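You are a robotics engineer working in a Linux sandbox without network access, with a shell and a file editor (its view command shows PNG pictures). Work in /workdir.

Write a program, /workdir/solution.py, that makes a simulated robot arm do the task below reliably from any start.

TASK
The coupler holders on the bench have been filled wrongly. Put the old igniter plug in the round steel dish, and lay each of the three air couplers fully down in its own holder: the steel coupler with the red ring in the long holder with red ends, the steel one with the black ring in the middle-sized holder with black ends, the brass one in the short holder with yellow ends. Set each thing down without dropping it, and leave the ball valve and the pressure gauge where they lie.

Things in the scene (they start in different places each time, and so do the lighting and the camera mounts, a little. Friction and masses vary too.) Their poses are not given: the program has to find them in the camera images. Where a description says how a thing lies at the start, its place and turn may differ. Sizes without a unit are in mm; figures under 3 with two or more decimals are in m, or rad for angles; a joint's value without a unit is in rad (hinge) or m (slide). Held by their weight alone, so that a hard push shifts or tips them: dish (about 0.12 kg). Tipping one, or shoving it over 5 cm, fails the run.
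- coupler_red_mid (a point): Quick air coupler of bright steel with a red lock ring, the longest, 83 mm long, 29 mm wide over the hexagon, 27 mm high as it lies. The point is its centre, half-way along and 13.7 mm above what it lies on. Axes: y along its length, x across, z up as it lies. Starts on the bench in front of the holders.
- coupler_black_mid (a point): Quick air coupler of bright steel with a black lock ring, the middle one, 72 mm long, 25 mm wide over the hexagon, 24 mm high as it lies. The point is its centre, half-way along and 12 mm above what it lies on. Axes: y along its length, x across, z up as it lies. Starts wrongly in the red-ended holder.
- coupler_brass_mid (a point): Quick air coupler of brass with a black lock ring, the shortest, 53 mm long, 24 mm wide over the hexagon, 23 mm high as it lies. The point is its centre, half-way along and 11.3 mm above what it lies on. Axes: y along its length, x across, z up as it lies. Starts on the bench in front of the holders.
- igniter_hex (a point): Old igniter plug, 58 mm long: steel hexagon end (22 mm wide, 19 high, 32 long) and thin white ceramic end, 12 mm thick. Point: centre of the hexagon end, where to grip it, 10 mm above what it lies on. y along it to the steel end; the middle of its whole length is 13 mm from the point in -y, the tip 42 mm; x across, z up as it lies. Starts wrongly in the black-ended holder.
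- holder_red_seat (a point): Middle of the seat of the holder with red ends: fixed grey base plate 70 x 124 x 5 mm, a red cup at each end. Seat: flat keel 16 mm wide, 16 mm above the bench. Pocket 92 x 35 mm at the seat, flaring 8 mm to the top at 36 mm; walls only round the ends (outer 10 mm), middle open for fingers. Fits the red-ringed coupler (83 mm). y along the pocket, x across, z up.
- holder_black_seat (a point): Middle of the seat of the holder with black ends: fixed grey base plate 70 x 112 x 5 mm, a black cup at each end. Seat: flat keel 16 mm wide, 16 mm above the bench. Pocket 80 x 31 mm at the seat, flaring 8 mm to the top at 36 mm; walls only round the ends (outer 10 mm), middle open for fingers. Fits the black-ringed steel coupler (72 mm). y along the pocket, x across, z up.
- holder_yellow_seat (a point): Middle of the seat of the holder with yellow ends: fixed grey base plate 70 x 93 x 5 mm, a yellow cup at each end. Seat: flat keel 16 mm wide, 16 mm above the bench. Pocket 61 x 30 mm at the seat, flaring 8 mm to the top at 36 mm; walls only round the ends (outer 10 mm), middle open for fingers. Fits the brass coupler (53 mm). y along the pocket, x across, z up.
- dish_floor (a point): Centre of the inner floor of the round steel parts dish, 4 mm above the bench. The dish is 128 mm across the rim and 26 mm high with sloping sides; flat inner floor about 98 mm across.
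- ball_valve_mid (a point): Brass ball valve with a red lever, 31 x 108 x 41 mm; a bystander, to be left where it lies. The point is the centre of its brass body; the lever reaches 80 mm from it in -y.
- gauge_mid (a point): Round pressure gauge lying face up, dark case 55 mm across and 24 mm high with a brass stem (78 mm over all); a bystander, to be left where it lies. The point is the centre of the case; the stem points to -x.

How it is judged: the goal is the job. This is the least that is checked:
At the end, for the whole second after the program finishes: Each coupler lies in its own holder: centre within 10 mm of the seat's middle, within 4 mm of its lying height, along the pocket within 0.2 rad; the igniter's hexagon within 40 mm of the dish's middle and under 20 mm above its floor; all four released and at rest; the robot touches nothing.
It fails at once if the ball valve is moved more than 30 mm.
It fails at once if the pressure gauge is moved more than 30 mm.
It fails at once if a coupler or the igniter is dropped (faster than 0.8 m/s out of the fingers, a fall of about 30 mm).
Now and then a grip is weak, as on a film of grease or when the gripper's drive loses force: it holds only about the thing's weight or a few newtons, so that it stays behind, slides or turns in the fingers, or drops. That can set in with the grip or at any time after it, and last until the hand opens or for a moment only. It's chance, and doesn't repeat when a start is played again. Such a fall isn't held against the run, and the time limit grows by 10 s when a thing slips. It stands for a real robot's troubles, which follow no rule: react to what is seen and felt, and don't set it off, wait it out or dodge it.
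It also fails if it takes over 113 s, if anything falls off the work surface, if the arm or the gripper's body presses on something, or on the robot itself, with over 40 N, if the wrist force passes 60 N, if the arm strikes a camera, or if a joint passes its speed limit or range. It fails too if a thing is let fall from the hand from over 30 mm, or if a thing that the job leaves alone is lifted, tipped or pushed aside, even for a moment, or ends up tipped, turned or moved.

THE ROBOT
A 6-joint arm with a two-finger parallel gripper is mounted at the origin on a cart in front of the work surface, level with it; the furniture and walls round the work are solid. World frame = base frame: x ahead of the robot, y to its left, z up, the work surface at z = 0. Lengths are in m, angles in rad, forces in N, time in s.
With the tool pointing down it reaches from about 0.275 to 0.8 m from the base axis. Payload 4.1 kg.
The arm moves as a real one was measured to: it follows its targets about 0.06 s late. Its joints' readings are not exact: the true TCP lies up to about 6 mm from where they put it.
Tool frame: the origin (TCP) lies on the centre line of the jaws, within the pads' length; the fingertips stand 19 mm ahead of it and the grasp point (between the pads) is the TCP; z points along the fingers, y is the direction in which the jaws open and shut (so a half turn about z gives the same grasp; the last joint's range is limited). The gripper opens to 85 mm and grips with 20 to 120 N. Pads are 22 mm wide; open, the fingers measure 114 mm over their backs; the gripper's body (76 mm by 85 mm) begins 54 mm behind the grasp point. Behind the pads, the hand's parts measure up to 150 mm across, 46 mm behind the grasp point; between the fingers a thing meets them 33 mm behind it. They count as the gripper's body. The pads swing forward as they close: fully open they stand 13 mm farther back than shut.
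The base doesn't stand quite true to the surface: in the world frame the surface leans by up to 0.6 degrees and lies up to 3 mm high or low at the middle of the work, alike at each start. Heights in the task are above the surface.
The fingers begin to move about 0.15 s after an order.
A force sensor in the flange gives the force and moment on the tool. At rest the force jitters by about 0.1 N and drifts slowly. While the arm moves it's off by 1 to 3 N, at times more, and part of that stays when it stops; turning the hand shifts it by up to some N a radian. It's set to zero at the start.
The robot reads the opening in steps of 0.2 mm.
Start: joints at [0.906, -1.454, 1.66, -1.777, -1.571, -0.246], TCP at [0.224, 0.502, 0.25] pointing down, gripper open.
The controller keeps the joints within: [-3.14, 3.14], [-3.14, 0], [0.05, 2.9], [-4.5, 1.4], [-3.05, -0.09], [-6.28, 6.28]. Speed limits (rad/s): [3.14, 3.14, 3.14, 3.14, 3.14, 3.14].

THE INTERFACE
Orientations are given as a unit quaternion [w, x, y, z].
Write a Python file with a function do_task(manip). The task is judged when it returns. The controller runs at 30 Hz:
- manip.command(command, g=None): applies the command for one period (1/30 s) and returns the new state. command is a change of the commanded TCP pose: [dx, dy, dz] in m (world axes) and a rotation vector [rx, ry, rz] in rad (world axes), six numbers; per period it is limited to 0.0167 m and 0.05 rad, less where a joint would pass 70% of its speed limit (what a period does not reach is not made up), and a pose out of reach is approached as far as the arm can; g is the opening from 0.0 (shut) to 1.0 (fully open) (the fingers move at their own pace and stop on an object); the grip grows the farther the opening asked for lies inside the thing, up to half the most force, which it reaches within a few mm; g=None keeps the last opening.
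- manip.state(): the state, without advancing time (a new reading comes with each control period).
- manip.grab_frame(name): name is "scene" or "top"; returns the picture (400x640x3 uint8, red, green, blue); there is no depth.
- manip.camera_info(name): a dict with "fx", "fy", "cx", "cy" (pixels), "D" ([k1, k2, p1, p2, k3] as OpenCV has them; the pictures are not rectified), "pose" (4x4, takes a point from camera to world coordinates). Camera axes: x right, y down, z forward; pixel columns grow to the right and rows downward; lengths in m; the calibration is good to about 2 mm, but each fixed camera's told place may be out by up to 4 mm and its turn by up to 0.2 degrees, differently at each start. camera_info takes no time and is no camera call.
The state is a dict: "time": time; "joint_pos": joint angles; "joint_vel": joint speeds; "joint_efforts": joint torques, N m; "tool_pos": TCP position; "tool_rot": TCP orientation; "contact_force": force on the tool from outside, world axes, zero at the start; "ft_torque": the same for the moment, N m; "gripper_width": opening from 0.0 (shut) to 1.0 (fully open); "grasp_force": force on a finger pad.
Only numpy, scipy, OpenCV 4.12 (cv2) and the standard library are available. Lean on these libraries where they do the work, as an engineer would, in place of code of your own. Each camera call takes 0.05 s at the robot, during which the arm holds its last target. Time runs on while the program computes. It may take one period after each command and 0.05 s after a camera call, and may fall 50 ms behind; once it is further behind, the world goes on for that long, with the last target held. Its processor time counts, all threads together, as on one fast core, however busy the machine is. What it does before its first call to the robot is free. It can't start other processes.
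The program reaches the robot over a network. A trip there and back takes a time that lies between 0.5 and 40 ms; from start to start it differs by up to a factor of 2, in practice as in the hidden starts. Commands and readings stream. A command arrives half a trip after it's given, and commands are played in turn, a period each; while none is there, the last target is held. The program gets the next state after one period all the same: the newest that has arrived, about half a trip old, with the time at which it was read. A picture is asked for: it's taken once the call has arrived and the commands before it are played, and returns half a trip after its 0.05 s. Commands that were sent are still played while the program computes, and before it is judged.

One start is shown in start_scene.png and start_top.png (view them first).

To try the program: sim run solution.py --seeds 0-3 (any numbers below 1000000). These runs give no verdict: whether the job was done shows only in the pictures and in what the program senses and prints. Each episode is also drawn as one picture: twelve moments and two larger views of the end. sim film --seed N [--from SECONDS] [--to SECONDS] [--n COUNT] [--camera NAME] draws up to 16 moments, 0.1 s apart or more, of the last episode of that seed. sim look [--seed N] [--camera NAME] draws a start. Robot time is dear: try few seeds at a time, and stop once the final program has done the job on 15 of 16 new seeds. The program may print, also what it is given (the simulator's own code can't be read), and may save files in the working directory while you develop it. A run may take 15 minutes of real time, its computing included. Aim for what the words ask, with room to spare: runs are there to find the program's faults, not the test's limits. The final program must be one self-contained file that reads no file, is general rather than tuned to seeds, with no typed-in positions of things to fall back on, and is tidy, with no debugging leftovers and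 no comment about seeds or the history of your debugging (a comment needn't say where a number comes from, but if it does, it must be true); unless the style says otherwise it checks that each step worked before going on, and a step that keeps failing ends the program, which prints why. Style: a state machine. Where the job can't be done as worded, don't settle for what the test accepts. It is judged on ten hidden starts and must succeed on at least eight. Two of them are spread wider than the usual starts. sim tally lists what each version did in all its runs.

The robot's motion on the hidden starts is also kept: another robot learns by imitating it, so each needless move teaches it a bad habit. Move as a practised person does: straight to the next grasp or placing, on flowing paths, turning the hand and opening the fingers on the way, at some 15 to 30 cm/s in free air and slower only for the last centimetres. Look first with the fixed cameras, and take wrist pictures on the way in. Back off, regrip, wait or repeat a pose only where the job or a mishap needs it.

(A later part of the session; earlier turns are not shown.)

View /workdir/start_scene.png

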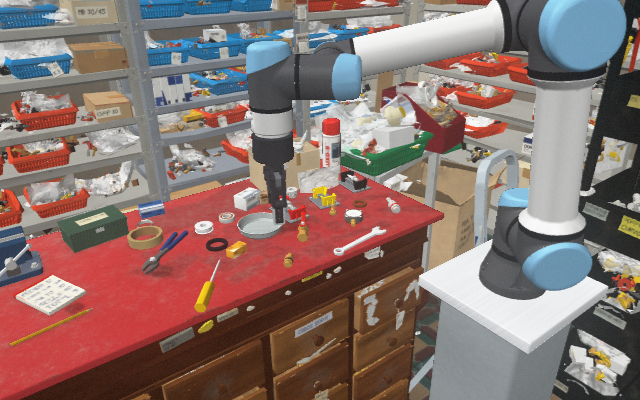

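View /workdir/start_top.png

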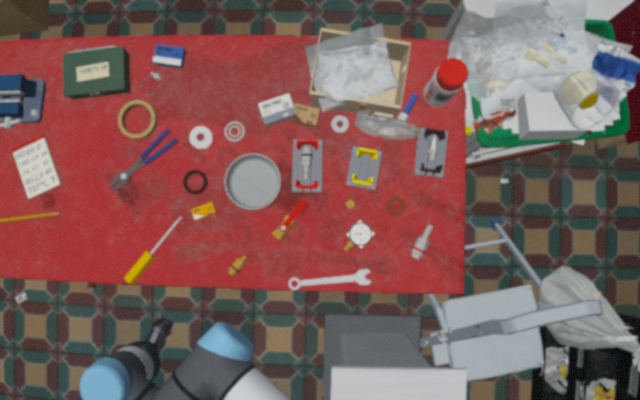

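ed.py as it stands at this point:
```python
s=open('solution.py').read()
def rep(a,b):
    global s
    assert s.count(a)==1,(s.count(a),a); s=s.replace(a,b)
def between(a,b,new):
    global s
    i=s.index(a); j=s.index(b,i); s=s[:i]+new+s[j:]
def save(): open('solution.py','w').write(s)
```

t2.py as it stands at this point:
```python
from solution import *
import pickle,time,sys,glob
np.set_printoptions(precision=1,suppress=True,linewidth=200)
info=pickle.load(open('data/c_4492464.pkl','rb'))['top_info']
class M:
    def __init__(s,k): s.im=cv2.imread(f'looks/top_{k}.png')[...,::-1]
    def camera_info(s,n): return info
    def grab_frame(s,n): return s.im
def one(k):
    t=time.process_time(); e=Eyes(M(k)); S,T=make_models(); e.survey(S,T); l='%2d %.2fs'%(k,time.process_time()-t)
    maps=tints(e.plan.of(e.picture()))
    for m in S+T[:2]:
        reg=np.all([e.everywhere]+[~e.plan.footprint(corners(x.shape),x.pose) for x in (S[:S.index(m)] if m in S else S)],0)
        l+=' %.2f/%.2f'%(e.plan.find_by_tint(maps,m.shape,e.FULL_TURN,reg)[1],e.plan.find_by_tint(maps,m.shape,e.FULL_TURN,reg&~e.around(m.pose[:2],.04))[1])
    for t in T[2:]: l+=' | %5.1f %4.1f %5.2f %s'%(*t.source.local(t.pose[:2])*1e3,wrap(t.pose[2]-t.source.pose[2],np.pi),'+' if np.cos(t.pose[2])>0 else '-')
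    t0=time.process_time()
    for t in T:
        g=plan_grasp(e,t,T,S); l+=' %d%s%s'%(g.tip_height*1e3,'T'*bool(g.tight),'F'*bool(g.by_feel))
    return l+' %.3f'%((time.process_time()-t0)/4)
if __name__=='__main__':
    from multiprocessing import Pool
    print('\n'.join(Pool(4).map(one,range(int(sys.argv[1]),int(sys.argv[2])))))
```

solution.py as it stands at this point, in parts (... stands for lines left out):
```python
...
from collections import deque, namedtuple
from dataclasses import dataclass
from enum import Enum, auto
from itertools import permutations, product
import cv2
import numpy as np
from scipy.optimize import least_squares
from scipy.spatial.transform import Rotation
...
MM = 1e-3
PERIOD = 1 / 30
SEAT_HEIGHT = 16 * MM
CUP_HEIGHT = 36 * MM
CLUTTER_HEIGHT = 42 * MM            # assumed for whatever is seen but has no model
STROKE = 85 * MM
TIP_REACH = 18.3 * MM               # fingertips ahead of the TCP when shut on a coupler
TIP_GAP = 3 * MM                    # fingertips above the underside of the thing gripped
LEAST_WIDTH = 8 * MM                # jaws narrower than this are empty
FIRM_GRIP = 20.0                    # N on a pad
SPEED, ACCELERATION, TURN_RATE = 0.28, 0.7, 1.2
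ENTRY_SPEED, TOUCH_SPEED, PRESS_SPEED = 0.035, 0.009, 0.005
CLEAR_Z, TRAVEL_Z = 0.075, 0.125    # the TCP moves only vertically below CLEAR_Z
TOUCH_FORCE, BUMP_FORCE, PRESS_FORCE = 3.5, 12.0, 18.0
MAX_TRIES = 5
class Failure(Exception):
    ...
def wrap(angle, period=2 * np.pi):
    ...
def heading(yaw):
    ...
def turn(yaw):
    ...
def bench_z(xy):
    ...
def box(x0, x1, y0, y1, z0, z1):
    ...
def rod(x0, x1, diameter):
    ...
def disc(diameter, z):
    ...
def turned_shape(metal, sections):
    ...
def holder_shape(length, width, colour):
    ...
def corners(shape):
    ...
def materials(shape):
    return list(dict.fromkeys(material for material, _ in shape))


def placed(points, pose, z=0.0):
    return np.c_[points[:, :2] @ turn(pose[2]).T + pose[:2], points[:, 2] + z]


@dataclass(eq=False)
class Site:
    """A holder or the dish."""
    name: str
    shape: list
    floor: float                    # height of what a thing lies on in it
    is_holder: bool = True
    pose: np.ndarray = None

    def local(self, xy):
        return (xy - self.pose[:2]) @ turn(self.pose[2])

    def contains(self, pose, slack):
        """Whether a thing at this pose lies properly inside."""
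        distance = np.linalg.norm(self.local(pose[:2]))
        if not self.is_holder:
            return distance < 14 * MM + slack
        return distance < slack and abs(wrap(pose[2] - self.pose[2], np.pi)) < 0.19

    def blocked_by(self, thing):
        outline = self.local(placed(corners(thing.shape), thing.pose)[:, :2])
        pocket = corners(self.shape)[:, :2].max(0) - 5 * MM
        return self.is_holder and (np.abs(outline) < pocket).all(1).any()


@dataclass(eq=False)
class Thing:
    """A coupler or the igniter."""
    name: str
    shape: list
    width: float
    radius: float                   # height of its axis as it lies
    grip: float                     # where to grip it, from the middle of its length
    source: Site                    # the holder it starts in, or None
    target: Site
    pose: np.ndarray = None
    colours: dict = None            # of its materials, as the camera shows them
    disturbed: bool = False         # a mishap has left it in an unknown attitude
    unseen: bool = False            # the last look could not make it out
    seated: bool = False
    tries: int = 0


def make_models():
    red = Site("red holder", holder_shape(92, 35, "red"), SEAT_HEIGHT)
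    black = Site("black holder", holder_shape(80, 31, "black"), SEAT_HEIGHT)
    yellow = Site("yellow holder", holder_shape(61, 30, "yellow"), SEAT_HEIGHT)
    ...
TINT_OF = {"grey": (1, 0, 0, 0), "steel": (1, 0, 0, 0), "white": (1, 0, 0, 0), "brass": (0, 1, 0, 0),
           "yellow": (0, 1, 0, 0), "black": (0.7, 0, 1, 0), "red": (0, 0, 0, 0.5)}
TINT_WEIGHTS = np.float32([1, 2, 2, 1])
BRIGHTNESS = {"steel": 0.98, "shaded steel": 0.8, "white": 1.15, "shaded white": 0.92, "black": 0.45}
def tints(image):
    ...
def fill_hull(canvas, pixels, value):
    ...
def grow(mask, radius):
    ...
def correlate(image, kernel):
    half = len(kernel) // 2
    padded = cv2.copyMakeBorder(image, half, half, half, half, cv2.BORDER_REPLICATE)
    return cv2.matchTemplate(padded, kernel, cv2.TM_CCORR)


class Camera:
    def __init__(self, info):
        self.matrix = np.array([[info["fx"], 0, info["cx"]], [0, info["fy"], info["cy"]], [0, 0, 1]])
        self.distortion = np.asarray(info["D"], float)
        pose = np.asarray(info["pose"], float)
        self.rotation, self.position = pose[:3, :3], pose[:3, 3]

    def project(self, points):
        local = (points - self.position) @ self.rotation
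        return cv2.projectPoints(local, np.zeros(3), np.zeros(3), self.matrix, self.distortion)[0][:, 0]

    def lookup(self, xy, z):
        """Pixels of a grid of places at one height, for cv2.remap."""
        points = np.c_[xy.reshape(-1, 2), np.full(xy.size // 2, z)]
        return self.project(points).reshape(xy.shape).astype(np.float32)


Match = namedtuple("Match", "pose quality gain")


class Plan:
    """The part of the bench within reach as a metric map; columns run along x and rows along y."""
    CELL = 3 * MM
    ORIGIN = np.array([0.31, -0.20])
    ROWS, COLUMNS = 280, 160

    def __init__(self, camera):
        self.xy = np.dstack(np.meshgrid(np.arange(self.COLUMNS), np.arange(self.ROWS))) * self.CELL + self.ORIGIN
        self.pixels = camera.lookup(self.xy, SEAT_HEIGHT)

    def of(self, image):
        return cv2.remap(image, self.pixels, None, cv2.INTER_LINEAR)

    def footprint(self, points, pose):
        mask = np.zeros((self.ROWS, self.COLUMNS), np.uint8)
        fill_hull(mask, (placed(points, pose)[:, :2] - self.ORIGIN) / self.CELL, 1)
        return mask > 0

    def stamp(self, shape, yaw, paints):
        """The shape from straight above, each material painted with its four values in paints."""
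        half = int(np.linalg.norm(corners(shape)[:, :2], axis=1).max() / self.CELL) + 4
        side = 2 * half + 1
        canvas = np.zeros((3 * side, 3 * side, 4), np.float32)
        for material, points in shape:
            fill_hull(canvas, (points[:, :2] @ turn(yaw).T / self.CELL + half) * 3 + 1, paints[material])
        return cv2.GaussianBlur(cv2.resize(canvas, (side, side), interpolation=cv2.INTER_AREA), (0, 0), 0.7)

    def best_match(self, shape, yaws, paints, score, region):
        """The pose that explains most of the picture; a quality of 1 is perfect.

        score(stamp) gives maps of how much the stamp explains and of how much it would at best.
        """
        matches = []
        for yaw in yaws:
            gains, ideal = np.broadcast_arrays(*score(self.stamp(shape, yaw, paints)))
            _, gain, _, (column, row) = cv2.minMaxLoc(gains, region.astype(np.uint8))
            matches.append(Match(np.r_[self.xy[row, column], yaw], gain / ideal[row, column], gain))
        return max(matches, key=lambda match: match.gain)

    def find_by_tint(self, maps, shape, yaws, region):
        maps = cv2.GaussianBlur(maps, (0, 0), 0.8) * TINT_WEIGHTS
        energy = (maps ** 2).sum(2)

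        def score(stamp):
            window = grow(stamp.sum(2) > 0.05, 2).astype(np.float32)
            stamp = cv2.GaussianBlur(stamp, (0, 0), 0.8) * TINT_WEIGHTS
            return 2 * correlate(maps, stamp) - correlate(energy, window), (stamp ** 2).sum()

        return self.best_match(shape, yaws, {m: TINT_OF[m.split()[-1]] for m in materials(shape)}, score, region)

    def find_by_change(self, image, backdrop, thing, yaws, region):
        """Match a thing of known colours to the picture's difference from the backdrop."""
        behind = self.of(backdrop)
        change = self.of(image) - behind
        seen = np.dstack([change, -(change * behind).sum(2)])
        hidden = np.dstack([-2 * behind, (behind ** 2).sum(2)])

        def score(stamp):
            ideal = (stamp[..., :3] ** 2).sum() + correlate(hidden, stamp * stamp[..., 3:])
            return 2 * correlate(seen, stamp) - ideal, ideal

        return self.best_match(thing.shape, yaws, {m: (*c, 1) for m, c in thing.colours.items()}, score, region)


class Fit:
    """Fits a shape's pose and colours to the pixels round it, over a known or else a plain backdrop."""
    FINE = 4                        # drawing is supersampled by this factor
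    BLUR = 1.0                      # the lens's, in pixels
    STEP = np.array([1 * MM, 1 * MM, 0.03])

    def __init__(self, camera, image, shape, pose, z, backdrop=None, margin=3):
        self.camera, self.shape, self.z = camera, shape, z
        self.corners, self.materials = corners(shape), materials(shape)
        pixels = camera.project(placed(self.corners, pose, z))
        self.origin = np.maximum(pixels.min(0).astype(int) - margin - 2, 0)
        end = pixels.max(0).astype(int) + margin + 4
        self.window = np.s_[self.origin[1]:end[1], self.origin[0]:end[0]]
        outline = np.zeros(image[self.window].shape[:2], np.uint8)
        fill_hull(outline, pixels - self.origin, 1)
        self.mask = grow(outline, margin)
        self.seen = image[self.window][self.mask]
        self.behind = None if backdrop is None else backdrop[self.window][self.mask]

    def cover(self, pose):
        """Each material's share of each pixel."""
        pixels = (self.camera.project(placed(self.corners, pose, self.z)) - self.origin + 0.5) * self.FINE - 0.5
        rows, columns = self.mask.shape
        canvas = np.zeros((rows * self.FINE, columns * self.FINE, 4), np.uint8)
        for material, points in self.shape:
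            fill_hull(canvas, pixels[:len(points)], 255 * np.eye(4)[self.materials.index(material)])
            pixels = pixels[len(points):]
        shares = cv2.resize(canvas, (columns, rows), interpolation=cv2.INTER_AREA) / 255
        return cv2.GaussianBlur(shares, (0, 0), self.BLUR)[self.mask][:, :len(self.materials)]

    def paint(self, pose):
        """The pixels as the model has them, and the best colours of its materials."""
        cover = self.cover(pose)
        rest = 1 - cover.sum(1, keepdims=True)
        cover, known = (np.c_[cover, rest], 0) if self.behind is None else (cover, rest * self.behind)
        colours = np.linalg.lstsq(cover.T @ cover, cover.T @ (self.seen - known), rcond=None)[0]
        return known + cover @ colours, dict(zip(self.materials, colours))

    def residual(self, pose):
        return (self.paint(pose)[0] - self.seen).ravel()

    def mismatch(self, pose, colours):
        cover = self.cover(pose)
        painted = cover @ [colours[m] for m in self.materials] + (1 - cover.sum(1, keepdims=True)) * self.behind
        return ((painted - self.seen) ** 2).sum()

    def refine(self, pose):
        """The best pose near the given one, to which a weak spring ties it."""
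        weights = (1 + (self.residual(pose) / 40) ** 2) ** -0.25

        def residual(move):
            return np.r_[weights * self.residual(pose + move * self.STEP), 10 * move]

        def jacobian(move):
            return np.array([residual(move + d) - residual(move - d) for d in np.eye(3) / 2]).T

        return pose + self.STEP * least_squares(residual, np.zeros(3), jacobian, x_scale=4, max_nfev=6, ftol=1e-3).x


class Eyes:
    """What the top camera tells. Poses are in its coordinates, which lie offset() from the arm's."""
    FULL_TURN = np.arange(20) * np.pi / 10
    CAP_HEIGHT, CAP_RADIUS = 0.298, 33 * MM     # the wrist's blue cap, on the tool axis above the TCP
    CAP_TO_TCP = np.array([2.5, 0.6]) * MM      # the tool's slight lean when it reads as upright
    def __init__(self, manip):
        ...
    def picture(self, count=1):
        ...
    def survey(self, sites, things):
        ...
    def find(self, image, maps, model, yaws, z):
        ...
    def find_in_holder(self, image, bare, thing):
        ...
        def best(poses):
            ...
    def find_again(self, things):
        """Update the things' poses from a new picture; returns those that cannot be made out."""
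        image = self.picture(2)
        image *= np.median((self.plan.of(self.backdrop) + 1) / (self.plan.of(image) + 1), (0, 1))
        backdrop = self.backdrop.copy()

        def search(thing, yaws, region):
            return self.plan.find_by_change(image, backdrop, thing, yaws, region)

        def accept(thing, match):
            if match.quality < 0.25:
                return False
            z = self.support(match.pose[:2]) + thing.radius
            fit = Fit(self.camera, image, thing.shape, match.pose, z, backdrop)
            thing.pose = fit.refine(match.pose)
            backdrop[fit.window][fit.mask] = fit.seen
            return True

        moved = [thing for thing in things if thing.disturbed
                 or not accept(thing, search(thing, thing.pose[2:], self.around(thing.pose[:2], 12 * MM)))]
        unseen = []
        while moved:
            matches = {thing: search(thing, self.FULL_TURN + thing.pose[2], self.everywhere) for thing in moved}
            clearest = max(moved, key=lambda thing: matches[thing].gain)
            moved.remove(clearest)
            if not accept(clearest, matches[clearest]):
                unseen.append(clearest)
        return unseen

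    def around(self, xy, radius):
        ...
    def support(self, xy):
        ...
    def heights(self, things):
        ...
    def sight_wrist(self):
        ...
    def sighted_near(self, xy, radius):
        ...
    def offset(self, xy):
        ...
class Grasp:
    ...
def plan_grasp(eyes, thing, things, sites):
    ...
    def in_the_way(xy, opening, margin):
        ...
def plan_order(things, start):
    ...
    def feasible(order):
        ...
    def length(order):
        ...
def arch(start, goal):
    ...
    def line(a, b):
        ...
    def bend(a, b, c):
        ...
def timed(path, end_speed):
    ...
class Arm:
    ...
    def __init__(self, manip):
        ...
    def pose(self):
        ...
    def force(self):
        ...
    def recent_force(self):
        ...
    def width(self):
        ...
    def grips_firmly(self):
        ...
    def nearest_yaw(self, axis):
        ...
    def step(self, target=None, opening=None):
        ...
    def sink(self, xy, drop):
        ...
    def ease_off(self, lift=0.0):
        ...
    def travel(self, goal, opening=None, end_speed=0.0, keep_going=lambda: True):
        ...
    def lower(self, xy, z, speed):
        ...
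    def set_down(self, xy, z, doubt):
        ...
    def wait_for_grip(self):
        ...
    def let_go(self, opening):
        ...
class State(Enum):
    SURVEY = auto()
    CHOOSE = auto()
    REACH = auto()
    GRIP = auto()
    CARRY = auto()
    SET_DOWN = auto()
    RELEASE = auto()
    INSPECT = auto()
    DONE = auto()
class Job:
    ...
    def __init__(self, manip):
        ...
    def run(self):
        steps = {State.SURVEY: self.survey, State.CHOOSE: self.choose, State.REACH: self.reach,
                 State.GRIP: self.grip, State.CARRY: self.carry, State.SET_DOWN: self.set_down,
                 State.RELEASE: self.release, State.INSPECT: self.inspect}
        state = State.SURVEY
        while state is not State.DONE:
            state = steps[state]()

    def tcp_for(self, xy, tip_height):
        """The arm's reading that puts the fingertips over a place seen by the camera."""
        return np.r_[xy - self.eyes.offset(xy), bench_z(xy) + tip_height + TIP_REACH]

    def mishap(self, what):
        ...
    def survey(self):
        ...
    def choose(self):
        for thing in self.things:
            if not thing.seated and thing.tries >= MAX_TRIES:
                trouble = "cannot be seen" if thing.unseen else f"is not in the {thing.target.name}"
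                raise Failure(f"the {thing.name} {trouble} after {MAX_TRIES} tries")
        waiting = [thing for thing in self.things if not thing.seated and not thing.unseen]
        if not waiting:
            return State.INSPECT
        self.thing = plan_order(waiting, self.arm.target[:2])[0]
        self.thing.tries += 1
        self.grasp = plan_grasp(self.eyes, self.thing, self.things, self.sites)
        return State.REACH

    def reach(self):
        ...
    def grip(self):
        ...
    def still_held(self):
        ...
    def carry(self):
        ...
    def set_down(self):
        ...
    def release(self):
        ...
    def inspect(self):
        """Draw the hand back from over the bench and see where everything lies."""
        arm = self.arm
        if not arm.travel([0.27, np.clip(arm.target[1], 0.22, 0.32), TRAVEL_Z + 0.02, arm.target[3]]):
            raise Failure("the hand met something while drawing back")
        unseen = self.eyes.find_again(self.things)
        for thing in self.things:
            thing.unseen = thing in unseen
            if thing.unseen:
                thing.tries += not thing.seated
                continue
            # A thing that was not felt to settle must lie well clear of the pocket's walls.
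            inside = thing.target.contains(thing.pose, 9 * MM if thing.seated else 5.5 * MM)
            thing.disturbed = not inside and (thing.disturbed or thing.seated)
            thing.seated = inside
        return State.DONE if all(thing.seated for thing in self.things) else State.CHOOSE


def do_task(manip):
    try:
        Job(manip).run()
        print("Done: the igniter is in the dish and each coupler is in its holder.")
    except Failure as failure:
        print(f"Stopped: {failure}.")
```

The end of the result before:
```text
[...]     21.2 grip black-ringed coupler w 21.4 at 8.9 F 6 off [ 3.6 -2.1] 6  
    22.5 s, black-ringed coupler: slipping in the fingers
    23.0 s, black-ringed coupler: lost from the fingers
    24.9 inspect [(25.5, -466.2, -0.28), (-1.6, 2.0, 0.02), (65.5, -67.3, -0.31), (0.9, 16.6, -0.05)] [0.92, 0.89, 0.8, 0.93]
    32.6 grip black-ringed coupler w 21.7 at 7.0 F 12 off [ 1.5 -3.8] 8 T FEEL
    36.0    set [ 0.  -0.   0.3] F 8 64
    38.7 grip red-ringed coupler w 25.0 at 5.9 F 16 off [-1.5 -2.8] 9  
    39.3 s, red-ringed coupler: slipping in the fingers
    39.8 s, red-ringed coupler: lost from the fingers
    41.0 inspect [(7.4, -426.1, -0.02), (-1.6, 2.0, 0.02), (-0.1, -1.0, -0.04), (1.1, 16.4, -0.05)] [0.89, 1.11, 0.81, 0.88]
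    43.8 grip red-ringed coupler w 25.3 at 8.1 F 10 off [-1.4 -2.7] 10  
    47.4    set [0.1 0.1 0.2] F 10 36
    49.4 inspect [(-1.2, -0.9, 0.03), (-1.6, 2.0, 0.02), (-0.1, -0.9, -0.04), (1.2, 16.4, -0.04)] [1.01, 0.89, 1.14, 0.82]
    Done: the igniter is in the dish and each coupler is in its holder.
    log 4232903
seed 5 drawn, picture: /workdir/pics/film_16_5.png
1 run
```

```bash
cd /workdir; python3 - <<'E'
from ed import *
between("        pocket = corners(self.shape)","\n\n\n@dataclass","""        if not self.is_holder:
            return (np.linalg.norm(outline, axis=1) < 50 * MM).any()
        plate = corners(self.shape)[:, :2].max(0)
        return (np.abs(outline) < plate - 7 * MM).all(1).any()""")
rep('''            state = steps[state]()
''','''            state = steps[state]()
        for thing in self.things:
            distance = np.linalg.norm(thing.target.local(thing.pose[:2])) / MM
            where = "by feel only" if thing.unseen else f"{distance:.0f} mm from its middle"
            print(f"The {thing.name} is in the {thing.target.name}, {where}.")
''')
rep('''        print("Done: the igniter is in the dish and each coupler is in its holder.")\n''','')
rep("# the tool's slight lean when it reads as upright","# steady difference between where the cap and the grip show")
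save()
E
cat > t7.py <<'E'
from t2 import *
def f(k):
    e=Eyes(M(k)); S,T=make_models(); e.survey(S,T); out=[]
    for t in T:
        p=t.pose.copy(); t.disturbed=True; u=e.find_again(T); t.disturbed=False; d=np.linalg.norm(p[:2]-t.pose[:2]); a=abs(wrap(p[2]-t.pose[2]))
        if u or d>.003 or a>.12: out.append((k,t.name,[x.name for x in u],round(d*1e3,1),round(a,2)))
    return out
from multiprocessing import Pool
for o in Pool(4).map(f,range(120)):
    if o: print(o)
E
OMP_NUM_THREADS=1 python3 t7.py
cat > inj3.py <<'E'

# test only: grip the things in holders with a tilted hand, so that they are carried pitched
_gr=Job.grip
def _tilt(j,a):
    n=heading(j.arm.target[3]+np.pi/2)
    for _ in range(20): j.arm.state=j.arm.manip.command([0,0,0,*(n*a/20),0])
    for _ in range(6): j.arm.step()
def _g2(j):
    if not j.thing.source or j.thing.tries>1: return _gr(j)
    _tilt(j,.4); s=j.eyes.sight_wrist; j.eyes.sight_wrist=lambda:0; r=_gr(j); j.eyes.sight_wrist=s
    for _ in range(20): j.arm.step(j.arm.target+[0,0,.0025,0])
    _tilt(j,-.4); return r
Job.grip=_g2
E
cat solution.py wrap.py inj3.py > devC.py; sim run devC.py --seeds 8
```

```text
[(41, 'red-ringed coupler', ['igniter'], np.float64(0.0), np.float64(0.0)), (41, 'brass coupler', ['igniter'], np.float64(0.1), np.float64(0.0)), (41, 'black-ringed coupler', ['igniter'], np.float64(0.1), np.float64(0.0)), (41, 'igniter', ['igniter'], np.float64(0.0), np.float64(0.0))]
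seed 8: ran (34.57 s, 0.99 s of it while the program computed)
  peaks (forces smoothed over 0.04 s; joint_speed as a share of its limit): {'wrist_N': 17.17, 'joint_speed': 0.55}
  printed:
    5.4 grip igniter w 18.0 at -8.9 F 6 off [ 2.5 -5.9] 1  
    9.6    set [ 0.3 -0.1  1.6] F 6 32
    12.2 grip brass coupler w 20.6 at -4.7 F 14 off [-0.2 -5.7] 2  
    15.4    set [0.2 0.1 1.6] F 12 32
    18.6 grip black-ringed coupler w 21.3 at 7.1 F 6 off [ 2.3 -3.3] 3  
    24.0    set [ 1.4 -0.   3.2] F 18 82
    27.1 grip red-ringed coupler w 25.1 at -8.7 F 19 off [-1.6 -5.8] 4  
    30.8    set [0.1 0.1 0.2] F 10 36
    32.9 inspect [(0.4, -1.2, -0.02), (-1.2, 0.3, -0.03), (4.8, -0.7, -0.06), (8.8, -2.2, -0.11)] [1.03, 0.85, 1.14, 0.79]
    The red-ringed coupler is in the red holder, 1 mm from its middle.
    The brass coupler is in the yellow holder, 1 mm from its middle.
    The black-ringed coupler is in the black holder, 5 mm from its middle.
    The igniter is in the dish, 9 mm from its middle.
    log 4236523
seed 8 drawn, picture: /workdir/pics/film_17_8.png
1 run
```

```bash
cd /workdir; python3 - <<'E'
from ed import *
rep("def accept(thing, match):\n            if match.quality < 0.25:","def accept(thing, match, least_quality):\n            if match.quality < least_quality:")
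rep("12 * MM)))]","12 * MM)), 0.25)]")
rep("accept(clearest, matches[clearest])","accept(clearest, matches[clearest], 0.0 if clearest.disturbed else 0.25)")
rep("if not thing.seated and not thing.unseen]","if not thing.seated and not thing.missing]")
rep("thing.tries += not thing.seated","thing.tries += thing.missing")
rep('"cannot be seen" if thing.unseen','"cannot be seen" if thing.missing')
rep("    tries: int = 0\n",'''    tries: int = 0

    @property
    def missing(self):
        """A thing that is merely too faint to see still lies where it was left."""
        return self.unseen and self.disturbed
''')
save()
E
OMP_NUM_THREADS=1 python3 t7.py; python3 -m pyflakes solution.py; sed -n '/^class Eyes/,$p' solution.py
```

```bash
cd /workdir; sim run solution.py --seeds 1000-1005 | grep -v drawn
```

```text
[(41, 'red-ringed coupler', ['igniter'], np.float64(0.0), np.float64(0.0)), (41, 'brass coupler', ['igniter'], np.float64(0.1), np.float64(0.0)), (41, 'black-ringed coupler', ['igniter'], np.float64(0.1), np.float64(0.0))]
class Eyes:
    """What the top camera tells. Poses are in its coordinates, which lie offset() from the arm's."""
    FULL_TURN = np.arange(20) * np.pi / 10
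    CAP_HEIGHT, CAP_RADIUS = 0.298, 33 * MM     # the wrist's blue cap, on the tool axis above the TCP
    CAP_TO_TCP = np.array([2.5, 0.6]) * MM      # steady difference between where the cap and the grip show

    def __init__(self, manip):
        self.manip = manip
        self.camera = Camera(manip.camera_info("top"))
        self.plan = Plan(self.camera)
        self.everywhere = np.ones((Plan.ROWS, Plan.COLUMNS), bool)
        self.backdrop = None                    # the picture without the four things
        self.fixtures = np.zeros(self.everywhere.shape)     # heights of the holders and the dish
        self.clutter = None                     # cells taken by anything else
        self.sightings = []

    def picture(self, count=1):
        return np.mean([self.manip.grab_frame("top") for _ in range(count)], 0, dtype=np.float32)

    def survey(self, sites, things):
        image = self.picture(2)
        maps = tints(self.plan.of(image))
        bare = image.copy()
        self.fixtures[:] = 0
        for site in sites:
            site.pose, fit = self.find(image, maps, site, self.FULL_TURN[:10 if site.is_holder else 1], 0.0)
            bare[fit.window][fit.mask] = fit.paint(site.pose)[0]
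            for _, points in site.shape:
                self.fixtures[self.plan.footprint(points, site.pose)] = points[:, 2].max()
        self.backdrop = image.copy()
        steel = None
        for thing in things:
            if thing.source:
                # Grey on grey shows its colours poorly, so they are scaled from the steel seen on the bench.
                thing.colours = {m: BRIGHTNESS[m] * steel for m in materials(thing.shape)}
                thing.pose, fit = self.find_in_holder(image, bare, thing)
                behind = fit.behind
            else:
                thing.pose, fit = self.find(image, maps, thing, self.FULL_TURN, thing.radius)
                thing.colours = fit.paint(thing.pose)[1]
                steel = thing.colours.get("steel", steel)
                behind = np.median(fit.seen[fit.cover(thing.pose).sum(1) < 0.05], 0)
            covered = fit.cover(thing.pose).sum(1, keepdims=True) > 0.02
            self.backdrop[fit.window][fit.mask] = np.where(covered, behind, fit.seen)
        self.clutter = (tints(self.plan.of(self.backdrop)).max(2) > 0.6) & ~grow(self.fixtures > 0, 2)

    def find(self, image, maps, model, yaws, z):
        pose, quality, _ = self.plan.find_by_tint(maps, model.shape, yaws, self.fixtures == 0)
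        if quality < 0.4:
            raise Failure(f"cannot find the {model.name}")
        fit = Fit(self.camera, image, model.shape, pose, z, margin=4)
        return fit.refine(pose), fit

    def find_in_holder(self, image, bare, thing):
        seat = thing.source.pose
        fit = Fit(self.camera, image, thing.shape, seat, SEAT_HEIGHT + thing.radius, bare, margin=4)
        shifts = np.array(list(product(range(-8, 9, 2), (-4, 0, 4)))) * MM @ turn(seat[2]).T

        def best(poses):
            return min(poses, key=lambda pose: fit.mismatch(pose, thing.colours))

        return best(fit.refine(best(seat + (*shift, flip) for shift in shifts)) for flip in (0, np.pi)), fit

    def find_again(self, things):
        """Update the things' poses from a new picture; returns those that cannot be made out."""
        image = self.picture(2)
        image *= np.median((self.plan.of(self.backdrop) + 1) / (self.plan.of(image) + 1), (0, 1))
        backdrop = self.backdrop.copy()

        def search(thing, yaws, region):
            return self.plan.find_by_change(image, backdrop, thing, yaws, region)

        def accept(thing, match, least_quality):
            if match.quality < least_quality:
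                return False
            z = self.support(match.pose[:2]) + thing.radius
            fit = Fit(self.camera, image, thing.shape, match.pose, z, backdrop)
            thing.pose = fit.refine(match.pose)
            backdrop[fit.window][fit.mask] = fit.seen
            return True

        moved = [thing for thing in things if thing.disturbed
                 or not accept(thing, search(thing, thing.pose[2:], self.around(thing.pose[:2], 12 * MM)), 0.25)]
        unseen = []
        while moved:
            matches = {thing: search(thing, self.FULL_TURN + thing.pose[2], self.everywhere) for thing in moved}
            clearest = max(moved, key=lambda thing: matches[thing].gain)
            moved.remove(clearest)
            if not accept(clearest, matches[clearest], 0.0 if clearest.disturbed else 0.25):
                unseen.append(clearest)
        return unseen

    def around(self, xy, radius):
        return np.linalg.norm(self.plan.xy - xy, axis=2) < radius

    def support(self, xy):
        """Height of what a thing at this place lies on, at most a holder's seat."""
        return min(self.fixtures[self.around(xy, 4 * MM)].max(initial=0), SEAT_HEIGHT)

    def heights(self, things):
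        """Map of how high the fixtures, the clutter and these things stand."""
        heights = np.where(self.clutter, CLUTTER_HEIGHT, self.fixtures)
        for thing in things:
            heights[self.plan.footprint(corners(thing.shape), thing.pose)] = CLUTTER_HEIGHT
        return heights

    def sight_wrist(self):
        """Measure the camera's offset from the arm here, by fitting a circle to the wrist's cap."""
        image = self.picture()
        tcp = np.asarray(self.manip.state()["tool_pos"])
        spokes = heading(np.arange(48) * np.pi / 24).T[:, None] * np.arange(15, 52, 0.5)[:, None] * MM
        xy = tcp[:2] + spokes
        profiles = cv2.remap(image, self.camera.lookup(xy, tcp[2] + self.CAP_HEIGHT), None, cv2.INTER_LINEAR)
        blue = np.median(profiles[:, 0], 0)
        outside = np.linalg.norm(profiles - blue, axis=2) > 0.15 * np.linalg.norm(blue)
        edge = spokes[np.arange(len(spokes)), outside.argmax(1)] / MM
        circle = least_squares(lambda c: np.linalg.norm(edge - c[:2], axis=1) - c[2],
                               [*edge.mean(0), self.CAP_RADIUS / MM], loss="soft_l1")
        if abs(circle.x[2] * MM - self.CAP_RADIUS) < 4 * MM and np.median(np.abs(circle.fun)) < 1.5:
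            self.sightings.append((tcp[:2], circle.x[:2] * MM + self.CAP_TO_TCP))

    def sighted_near(self, xy, radius):
        return any(np.linalg.norm(place - xy) < radius for place, _ in self.sightings)

    def offset(self, xy):
        if not self.sightings:
            return np.zeros(2)
        places, offsets = zip(*self.sightings)
        return np.average(offsets, 0, (np.linalg.norm(np.array(places) - xy, axis=1) + 10 * MM) ** -3)


# ------------------------------------------------------------------------------------ planning

@dataclass
class Grasp:
    xy: np.ndarray
    tip_height: float
    opening: float
    tight: bool                     # something stands close to the fingers
    by_feel: bool                   # the fingers may meet something on the way down


def plan_grasp(eyes, thing, things, sites):
    """Choose the place and the opening that keep the fingers clear of their surroundings."""
    heights = eyes.heights([other for other in things if other is not thing])
    axes = turn(thing.pose[2])
    support = eyes.support(thing.pose[:2] + axes[:, 0] * thing.grip)
    perched = (thing.disturbed and not any(site.contains(thing.pose, 8 * MM) for site in sites)
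               and heights[eyes.plan.footprint(corners(thing.shape), thing.pose)].any())

    def in_the_way(xy, opening, margin):
        inner = opening / 2 / MM
        finger = box(-11 - margin / 2, 11 + margin / 2, inner, inner + 15 + margin, 0, 0)
        cells = [eyes.plan.footprint(finger * (1, side, 1), np.r_[xy, thing.pose[2]]) for side in (-1, 1)]
        return np.count_nonzero(heights[cells[0] | cells[1]] > support + TIP_GAP)

    options = []
    for shift, (play, aside) in product((0, -3, 3, -6, 6), ((10, 0), (6, 0), (8, -3), (8, 3))):
        xy = thing.pose[:2] + axes @ (thing.grip + shift * MM, aside * MM)
        opening = thing.width + 2 * play * MM
        hit, near = in_the_way(xy, opening, 0), in_the_way(xy, opening, 7)
        cost = 5 * hit + near + abs(shift) + abs(aside) + 10 - play
        options.append((cost, Grasp(xy, support + TIP_GAP, opening, near > 0 or play < 10, hit > 0 or perched)))
    return min(options, key=lambda option: option[0])[1]


def plan_order(things, start):
    """The shortest round in which each holder is emptied before it is filled."""
    def feasible(order):
        return not any(thing.target.blocked_by(later) for i, thing in enumerate(order) for later in order[i + 1:])

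    def length(order):
        stops = [start] + [pose[:2] for thing in order for pose in (thing.pose, thing.target.pose)]
        return np.linalg.norm(np.diff(stops, axis=0), axis=1).sum()

    orders = list(filter(feasible, permutations(things)))
    if not orders:
        raise Failure("the remaining things block each other's holders")
    return min(orders, key=length)


def arch(start, goal):
    """Path of (x, y, z, yaw): up, across and down, with rounded corners, turning while it is high."""
    t = np.linspace(0, 1, 40)[:, None]

    def line(a, b):
        return a + t * (b - a)

    def bend(a, b, c):
        return line(line(a, b), line(b, c))

    leave, up, down, arrive = (np.r_[end[:2], max(end[2], z)] for end, z in
                               ((start, CLEAR_Z), (start, TRAVEL_Z), (goal, TRAVEL_Z), (goal, CLEAR_Z)))
    cut = (down - up) * min(0.5, 0.08 / max(np.linalg.norm(down - up), MM))
    high = np.vstack([bend(leave, up, up + cut), line(up + cut, down - cut), bend(down - cut, down, arrive)])
    run = np.r_[0, np.cumsum(np.linalg.norm(np.diff(high, axis=0), axis=1) + 1e-9)]
    share = np.r_[np.zeros(len(t)), run / run[-1], np.ones(len(t))]
    yaw = start[3] + (goal[3] - start[3]) * share ** 2 * (3 - 2 * share)
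    return np.c_[np.vstack([line(start[:3], leave), high, line(arrive, goal[:3])]), yaw]


def timed(path, end_speed):
    """One target per period along the path, speeding up from rest and easing in to its end."""
    steps = np.diff(path, axis=0)
    lengths = np.maximum(np.linalg.norm(steps[:, :3], axis=1), np.abs(steps[:, 3]) * SPEED / TURN_RATE) + 1e-9
    gone = np.r_[0, np.cumsum(lengths)]
    left = gone[-1] - gone
    speed = np.sqrt(np.minimum(2 * ACCELERATION * gone, end_speed ** 2 + 2 * ACCELERATION * left))
    speed = np.minimum(speed, np.minimum(SPEED, ENTRY_SPEED + 5 * left))
    times = np.r_[0, np.cumsum(2 * lengths / (speed[1:] + speed[:-1]))]
    ticks = np.linspace(0, times[-1], int(np.ceil(times[-1] / PERIOD)) + 1)[1:]
    return np.array([np.interp(ticks, times, column) for column in path.T]).T


# ------------------------------------------------------------------------------------ the arm

class Arm:
    """Moves the downward-pointing hand. Its poses are (x, y, z, yaw) in the arm's own readings."""

    def __init__(self, manip):
        self.manip = manip
        self.state = manip.state()
        self.target = self.pose
        self.first_yaw = self.target[3]
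        self.forces = deque([self.force], maxlen=8)

    @property
    def pose(self):
        x_axis = Rotation.from_quat(np.roll(self.state["tool_rot"], -1)).apply([1, 0, 0])
        return np.r_[self.state["tool_pos"], np.arctan2(x_axis[1], x_axis[0])]

    @property
    def force(self):
        return np.asarray(self.state["contact_force"])

    @property
    def recent_force(self):
        """The sensor's wandering zero, as long as the hand has been moving freely."""
        return np.median(self.forces, 0)

    @property
    def width(self):
        return self.state["gripper_width"] * STROKE

    @property
    def grips_firmly(self):
        return self.width > LEAST_WIDTH and self.state["grasp_force"] > FIRM_GRIP

    def nearest_yaw(self, axis):
        """The hand's yaw along this axis that takes the least turning within the last joint's range."""
        yaw = self.target[3] + wrap(axis - self.target[3], np.pi)
        twist = yaw - self.first_yaw
        return yaw - np.pi * np.sign(twist) if abs(twist) > 4.7 else yaw

    def step(self, target=None, opening=None):
        target = self.target if target is None else np.asarray(target)
        move = target - self.target
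        self.forces.append(self.force)
        self.state = self.manip.command([*move[:3], 0, 0, move[3]], None if opening is None else opening / STROKE)
        self.target = target

    def sink(self, xy, drop):
        """Go down by drop in one period, closing in on xy."""
        aside = xy - self.target[:2]
        aside *= min(0.5, 1.5 * MM / max(np.linalg.norm(aside), 1e-9))
        self.step(self.target + np.r_[aside, -drop, 0])

    def ease_off(self, lift=0.0):
        """Take back the target's lead over the arm, so that the hand stops pressing down."""
        self.step(np.r_[self.target[:2], self.pose[2] + lift, self.target[3]])

    def travel(self, goal, opening=None, end_speed=0.0, keep_going=lambda: True):
        """Arch over to the goal, opening on the way; False if a bump or keep_going cut it short."""
        for target in timed(arch(self.target, np.asarray(goal)), end_speed):
            move = target - self.target
            self.step(target, opening if target[2] > CLEAR_Z else None)
            if move[2] < 0 and self.force[2] - self.recent_force[2] > BUMP_FORCE:
                self.ease_off(2 * MM)
                return False
            if not keep_going():
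                for share in (0.8, 0.6, 0.4, 0.2):
                    self.step(self.target + share * move)
                return False
        return True

    def lower(self, xy, z, speed):
        """Take the open hand down to z, or until it touches something."""
        now = 0.0
        while (left := self.target[2] - z) > 0.01 * MM:
            now = min(now + ACCELERATION * PERIOD, speed, 0.02 + 5 * left)
            self.sink(xy, min(now * PERIOD, left))
            if self.force[2] - self.recent_force[2] > (TOUCH_FORCE if speed < ENTRY_SPEED else BUMP_FORCE):
                self.ease_off(3.5 * MM)     # room for the pads to swing forward
                return

    def set_down(self, xy, z, doubt):
        """Lower the held thing until it rests, which is expected within doubt of the height z.

        A push from the side is a pocket's flared wall, and the hand gives way to it. An early push
        from below is a thing askew in the fingers, which a lighter grip and gentle pressing level.
        Returns whether it came to rest at the expected height.
        """
        zero, speed, pause, touched = None, ENTRY_SPEED, 0, False
        aim, width = np.array(xy), self.width
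        deadline = self.state["time"] + 10
        while self.state["time"] < deadline and self.target[2] > z - doubt - 5 * MM:
            if self.width < max(width - 3 * MM, LEAST_WIDTH):
                break
            if not touched:
                zero = self.recent_force
            push = self.force - zero
            sideways = np.linalg.norm(push[:2])
            early = self.pose[2] - z
            if pause:
                pause -= 1
            elif push[2] > TOUCH_FORCE and early < 3.5 * MM:
                self.ease_off()
                return early > -3 * MM
            elif sideways > max(TOUCH_FORCE, 0.5 * push[2]) and np.linalg.norm(aim - xy) < 10 * MM:
                aim += push[:2] / sideways * 2 * MM
                pause, touched = 6, True
            elif push[2] > TOUCH_FORCE and speed > PRESS_SPEED:
                self.ease_off()
                self.step(opening=width)
                speed, pause, touched = PRESS_SPEED, 6, True
            elif max(push[2], sideways) > PRESS_FORCE:
                break
            easing = TOUCH_SPEED + 1.4 * max(self.target[2] - z - doubt, 0)
            self.sink(aim, 0.0 if pause else min(speed, easing) * PERIOD)
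        self.ease_off()
        return False

    def wait_for_grip(self):
        """Wait for the closing fingers to stop; returns whether they hold something firmly."""
        for _ in range(25):
            before = self.width
            self.step()
            if self.width < LEAST_WIDTH or (self.grips_firmly and abs(self.width - before) < 0.3 * MM):
                break
        return self.grips_firmly

    def let_go(self, opening):
        """Open gently at first, so that a round thing settles against the pads and does not roll off."""
        width = self.width
        for count in range(1, 45):
            self.step(opening=min(opening, width + (count + 0.04 * count ** 2) * MM))
            if self.width > opening - 3 * MM:
                return
        raise Failure("the fingers do not open")


# ------------------------------------------------------------------------------------ the job

class State(Enum):
    SURVEY = auto()
    CHOOSE = auto()
    REACH = auto()
    GRIP = auto()
    CARRY = auto()
    SET_DOWN = auto()
    RELEASE = auto()
    INSPECT = auto()
    DONE = auto()


class Job:
    """Each state's method does one step, checks it and returns the next state."""

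    def __init__(self, manip):
        self.sites, self.things = make_models()
        self.eyes = Eyes(manip)
        self.arm = Arm(manip)
        self.thing = None           # the one being moved
        self.grasp = None
        self.held_width = None
        self.held_at = None         # the TCP's place along the held thing, from its middle
        self.held_turn = None       # the held thing's yaw from the hand's
        self.rest = None            # where the TCP will be when the thing lies in its target

    def run(self):
        steps = {State.SURVEY: self.survey, State.CHOOSE: self.choose, State.REACH: self.reach,
                 State.GRIP: self.grip, State.CARRY: self.carry, State.SET_DOWN: self.set_down,
                 State.RELEASE: self.release, State.INSPECT: self.inspect}
        state = State.SURVEY
        while state is not State.DONE:
            state = steps[state]()
        for thing in self.things:
            distance = np.linalg.norm(thing.target.local(thing.pose[:2])) / MM
            where = "by feel only" if thing.unseen else f"{distance:.0f} mm from its middle"
            print(f"The {thing.name} is in the {thing.target.name}, {where}.")

    def tcp_for(self, xy, tip_height):
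        """The arm's reading that puts the fingertips over a place seen by the camera."""
        return np.r_[xy - self.eyes.offset(xy), bench_z(xy) + tip_height + TIP_REACH]

    def mishap(self, what):
        print(f"{self.arm.state['time']:.1f} s, {self.thing.name}: {what}")
        self.thing.disturbed = True

    def survey(self):
        for tries_left in (2, 1, 0):
            try:
                self.eyes.survey(self.sites, self.things)
                break
            except Failure:
                if not tries_left:
                    raise
        return State.CHOOSE

    def choose(self):
        for thing in self.things:
            if not thing.seated and thing.tries >= MAX_TRIES:
                trouble = "cannot be seen" if thing.missing else f"is not in the {thing.target.name}"
                raise Failure(f"the {thing.name} {trouble} after {MAX_TRIES} tries")
        waiting = [thing for thing in self.things if not thing.seated and not thing.missing]
        if not waiting:
            return State.INSPECT
        self.thing = plan_order(waiting, self.arm.target[:2])[0]
        self.thing.tries += 1
        self.grasp = plan_grasp(self.eyes, self.thing, self.things, self.sites)
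        return State.REACH

    def reach(self):
        arm, grasp = self.arm, self.grasp
        sight = not self.eyes.sighted_near(grasp.xy, 0.06 if grasp.tight else np.inf)
        stop_height = CLUTTER_HEIGHT + 5 * MM if sight or grasp.by_feel else grasp.tip_height
        if not arm.travel([*self.tcp_for(grasp.xy, stop_height), arm.nearest_yaw(self.thing.pose[2])], grasp.opening):
            self.mishap("the hand met something on the way to it")
            return State.INSPECT
        if sight:
            self.eyes.sight_wrist()
        goal = self.tcp_for(grasp.xy, grasp.tip_height)
        arm.lower(goal[:2], goal[2], TOUCH_SPEED if grasp.by_feel else SPEED)
        return State.GRIP

    def grip(self):
        arm, thing = self.arm, self.thing
        arm.step(opening=0.0)
        self.eyes.sight_wrist()     # the fingers take a moment to start
        if not arm.wait_for_grip() and arm.width > LEAST_WIDTH:
            print(f"{arm.state['time']:.1f} s, {thing.name}: the grip is weak, gripping again")
            arm.let_go(self.grasp.opening)
            arm.step(opening=0.0)
            arm.wait_for_grip()
        if not arm.grips_firmly or not 0.65 * thing.width < arm.width < thing.width + 4 * MM:
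            self.mishap("not gripped properly")
            arm.let_go(self.grasp.opening)
            return State.INSPECT
        hand = arm.pose
        self.held_width = arm.width
        self.held_at = (hand[:2] + self.eyes.offset(hand[:2]) - thing.pose[:2]) @ heading(hand[3])
        self.held_turn = thing.pose[2] - hand[3]
        return State.CARRY

    def still_held(self):
        changed = not self.arm.grips_firmly or abs(self.arm.width - self.held_width) > 1.5 * MM
        if changed and not self.thing.disturbed:
            self.mishap("slipping in the fingers")
        return self.arm.width > LEAST_WIDTH

    def carry(self):
        arm, site = self.arm, self.thing.target
        self.thing.disturbed = self.grasp.by_feel
        yaw = arm.nearest_yaw(site.pose[2]) if site.is_holder else arm.target[3]
        xy = site.pose[:2] + (self.held_at * heading(yaw) if site.is_holder else 0)
        sight = site.is_holder and not self.eyes.sighted_near(xy, 0.06)
        above = self.tcp_for(xy, site.floor + TIP_GAP + CUP_HEIGHT - SEAT_HEIGHT + 4 * MM)
        if not arm.travel([*above, yaw], None, 0.0 if sight else ENTRY_SPEED, self.still_held):
            if arm.width < LEAST_WIDTH:
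                self.mishap("lost from the fingers")
                return State.INSPECT
            self.mishap("met something on the way down")
        if sight:
            self.eyes.sight_wrist()
        self.rest = self.tcp_for(xy, site.floor + TIP_GAP)
        return State.SET_DOWN

    def set_down(self):
        thing = self.thing
        thing.seated = self.arm.set_down(self.rest[:2], self.rest[2], 12 * MM if thing.disturbed else 0.0)
        thing.disturbed = False
        if not thing.seated:
            self.mishap("did not come to rest at the expected height")
        return State.RELEASE

    def release(self):
        thing, hand = self.thing, self.arm.pose
        self.arm.let_go(thing.width + 8 * MM)
        middle = hand[:2] + self.eyes.offset(hand[:2]) - self.held_at * heading(hand[3])
        thing.pose = np.r_[middle, hand[3] + self.held_turn]
        return State.CHOOSE if thing.seated else State.INSPECT

    def inspect(self):
        """Draw the hand back from over the bench and see where everything lies."""
        arm = self.arm
        if not arm.travel([0.27, np.clip(arm.target[1], 0.22, 0.32), TRAVEL_Z + 0.02, arm.target[3]]):
            raise Failure("the hand met something while drawing back")
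        unseen = self.eyes.find_again(self.things)
        for thing in self.things:
            thing.unseen = thing in unseen
            if thing.unseen:
                thing.tries += thing.missing
                continue
            # A thing that was not felt to settle must lie well clear of the pocket's walls.
            inside = thing.target.contains(thing.pose, 9 * MM if thing.seated else 5.5 * MM)
            thing.disturbed = not inside and (thing.disturbed or thing.seated)
            thing.seated = inside
        return State.DONE if all(thing.seated for thing in self.things) else State.CHOOSE


def do_task(manip):
    try:
        Job(manip).run()
    except Failure as failure:
        print(f"Stopped: {failure}.")
```

```text
seed 1000: ran (27.07 s, 0.82 s of it while the program computed)
  peaks (forces smoothed over 0.04 s; joint_speed as a share of its limit): {'wrist_N': 8.5, 'joint_speed': 0.54}
  printed:
    The red-ringed coupler is in the red holder, 0 mm from its middle.
    The brass coupler is in the yellow holder, 2 mm from its middle.
    The black-ringed coupler is in the black holder, 1 mm from its middle.
    The igniter is in the dish, 2 mm from its middle.
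seed 1001: ran (28.27 s, 0.86 s of it while the program computed)
  peaks (forces smoothed over 0.04 s; joint_speed as a share of its limit): {'wrist_N': 8.27, 'joint_speed': 0.52}
  printed:
    The red-ringed coupler is in the red holder, 1 mm from its middle.
    The brass coupler is in the yellow holder, 0 mm from its middle.
    The black-ringed coupler is in the black holder, 2 mm from its middle.
    The igniter is in the dish, 7 mm from its middle.
seed 1002: ran (27.62 s, 0.87 s of it while the program computed)
  peaks (forces smoothed over 0.04 s; joint_speed as a share of its limit): {'wrist_N': 9.2, 'joint_speed': 0.51}
  printed:
    The red-ringed coupler is in the red holder, 4 mm from its middle.
    The brass coupler is in the yellow holder, 1 mm from its middle.
    The black-ringed coupler is in the black holder, 1 mm from its middle.
    The igniter is in the dish, 2 mm from its middle.
seed 1003: ran (29.39 s, 0.82 s of it while the program computed)
  peaks (forces smoothed over 0.04 s; joint_speed as a share of its limit): {'wrist_N': 8.4, 'joint_speed': 0.51}
  printed:
    10.8 s, igniter: slipping in the fingers
    The red-ringed coupler is in the red holder, 1 mm from its middle.
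    The brass coupler is in the yellow holder, 2 mm from its middle.
    The black-ringed coupler is in the black holder, 1 mm from its middle.
    The igniter is in the dish, 1 mm from its middle.
seed 1004: ran (28.17 s, 0.84 s of it while the program computed)
  peaks (forces smoothed over 0.04 s; joint_speed as a share of its limit): {'wrist_N': 9.29, 'joint_speed': 0.52}
  printed:
    The red-ringed coupler is in the red holder, 2 mm from its middle.
    The brass coupler is in the yellow holder, 1 mm from its middle.
    The black-ringed coupler is in the black holder, 0 mm from its middle.
    The igniter is in the dish, 4 mm from its middle.
seed 1005: ran (27.42 s, 0.8 s of it while the program computed)
  peaks (forces smoothed over 0.04 s; joint_speed as a share of its limit): {'wrist_N': 7.53, 'joint_speed': 0.3}
  printed:
    The red-ringed coupler is in the red holder, 3 mm from its middle.
    The brass coupler is in the yellow holder, 1 mm from its middle.
    The black-ringed coupler is in the black holder, 1 mm from its middle.
    The igniter is in the dish, 2 mm from its middle.
6 run
```

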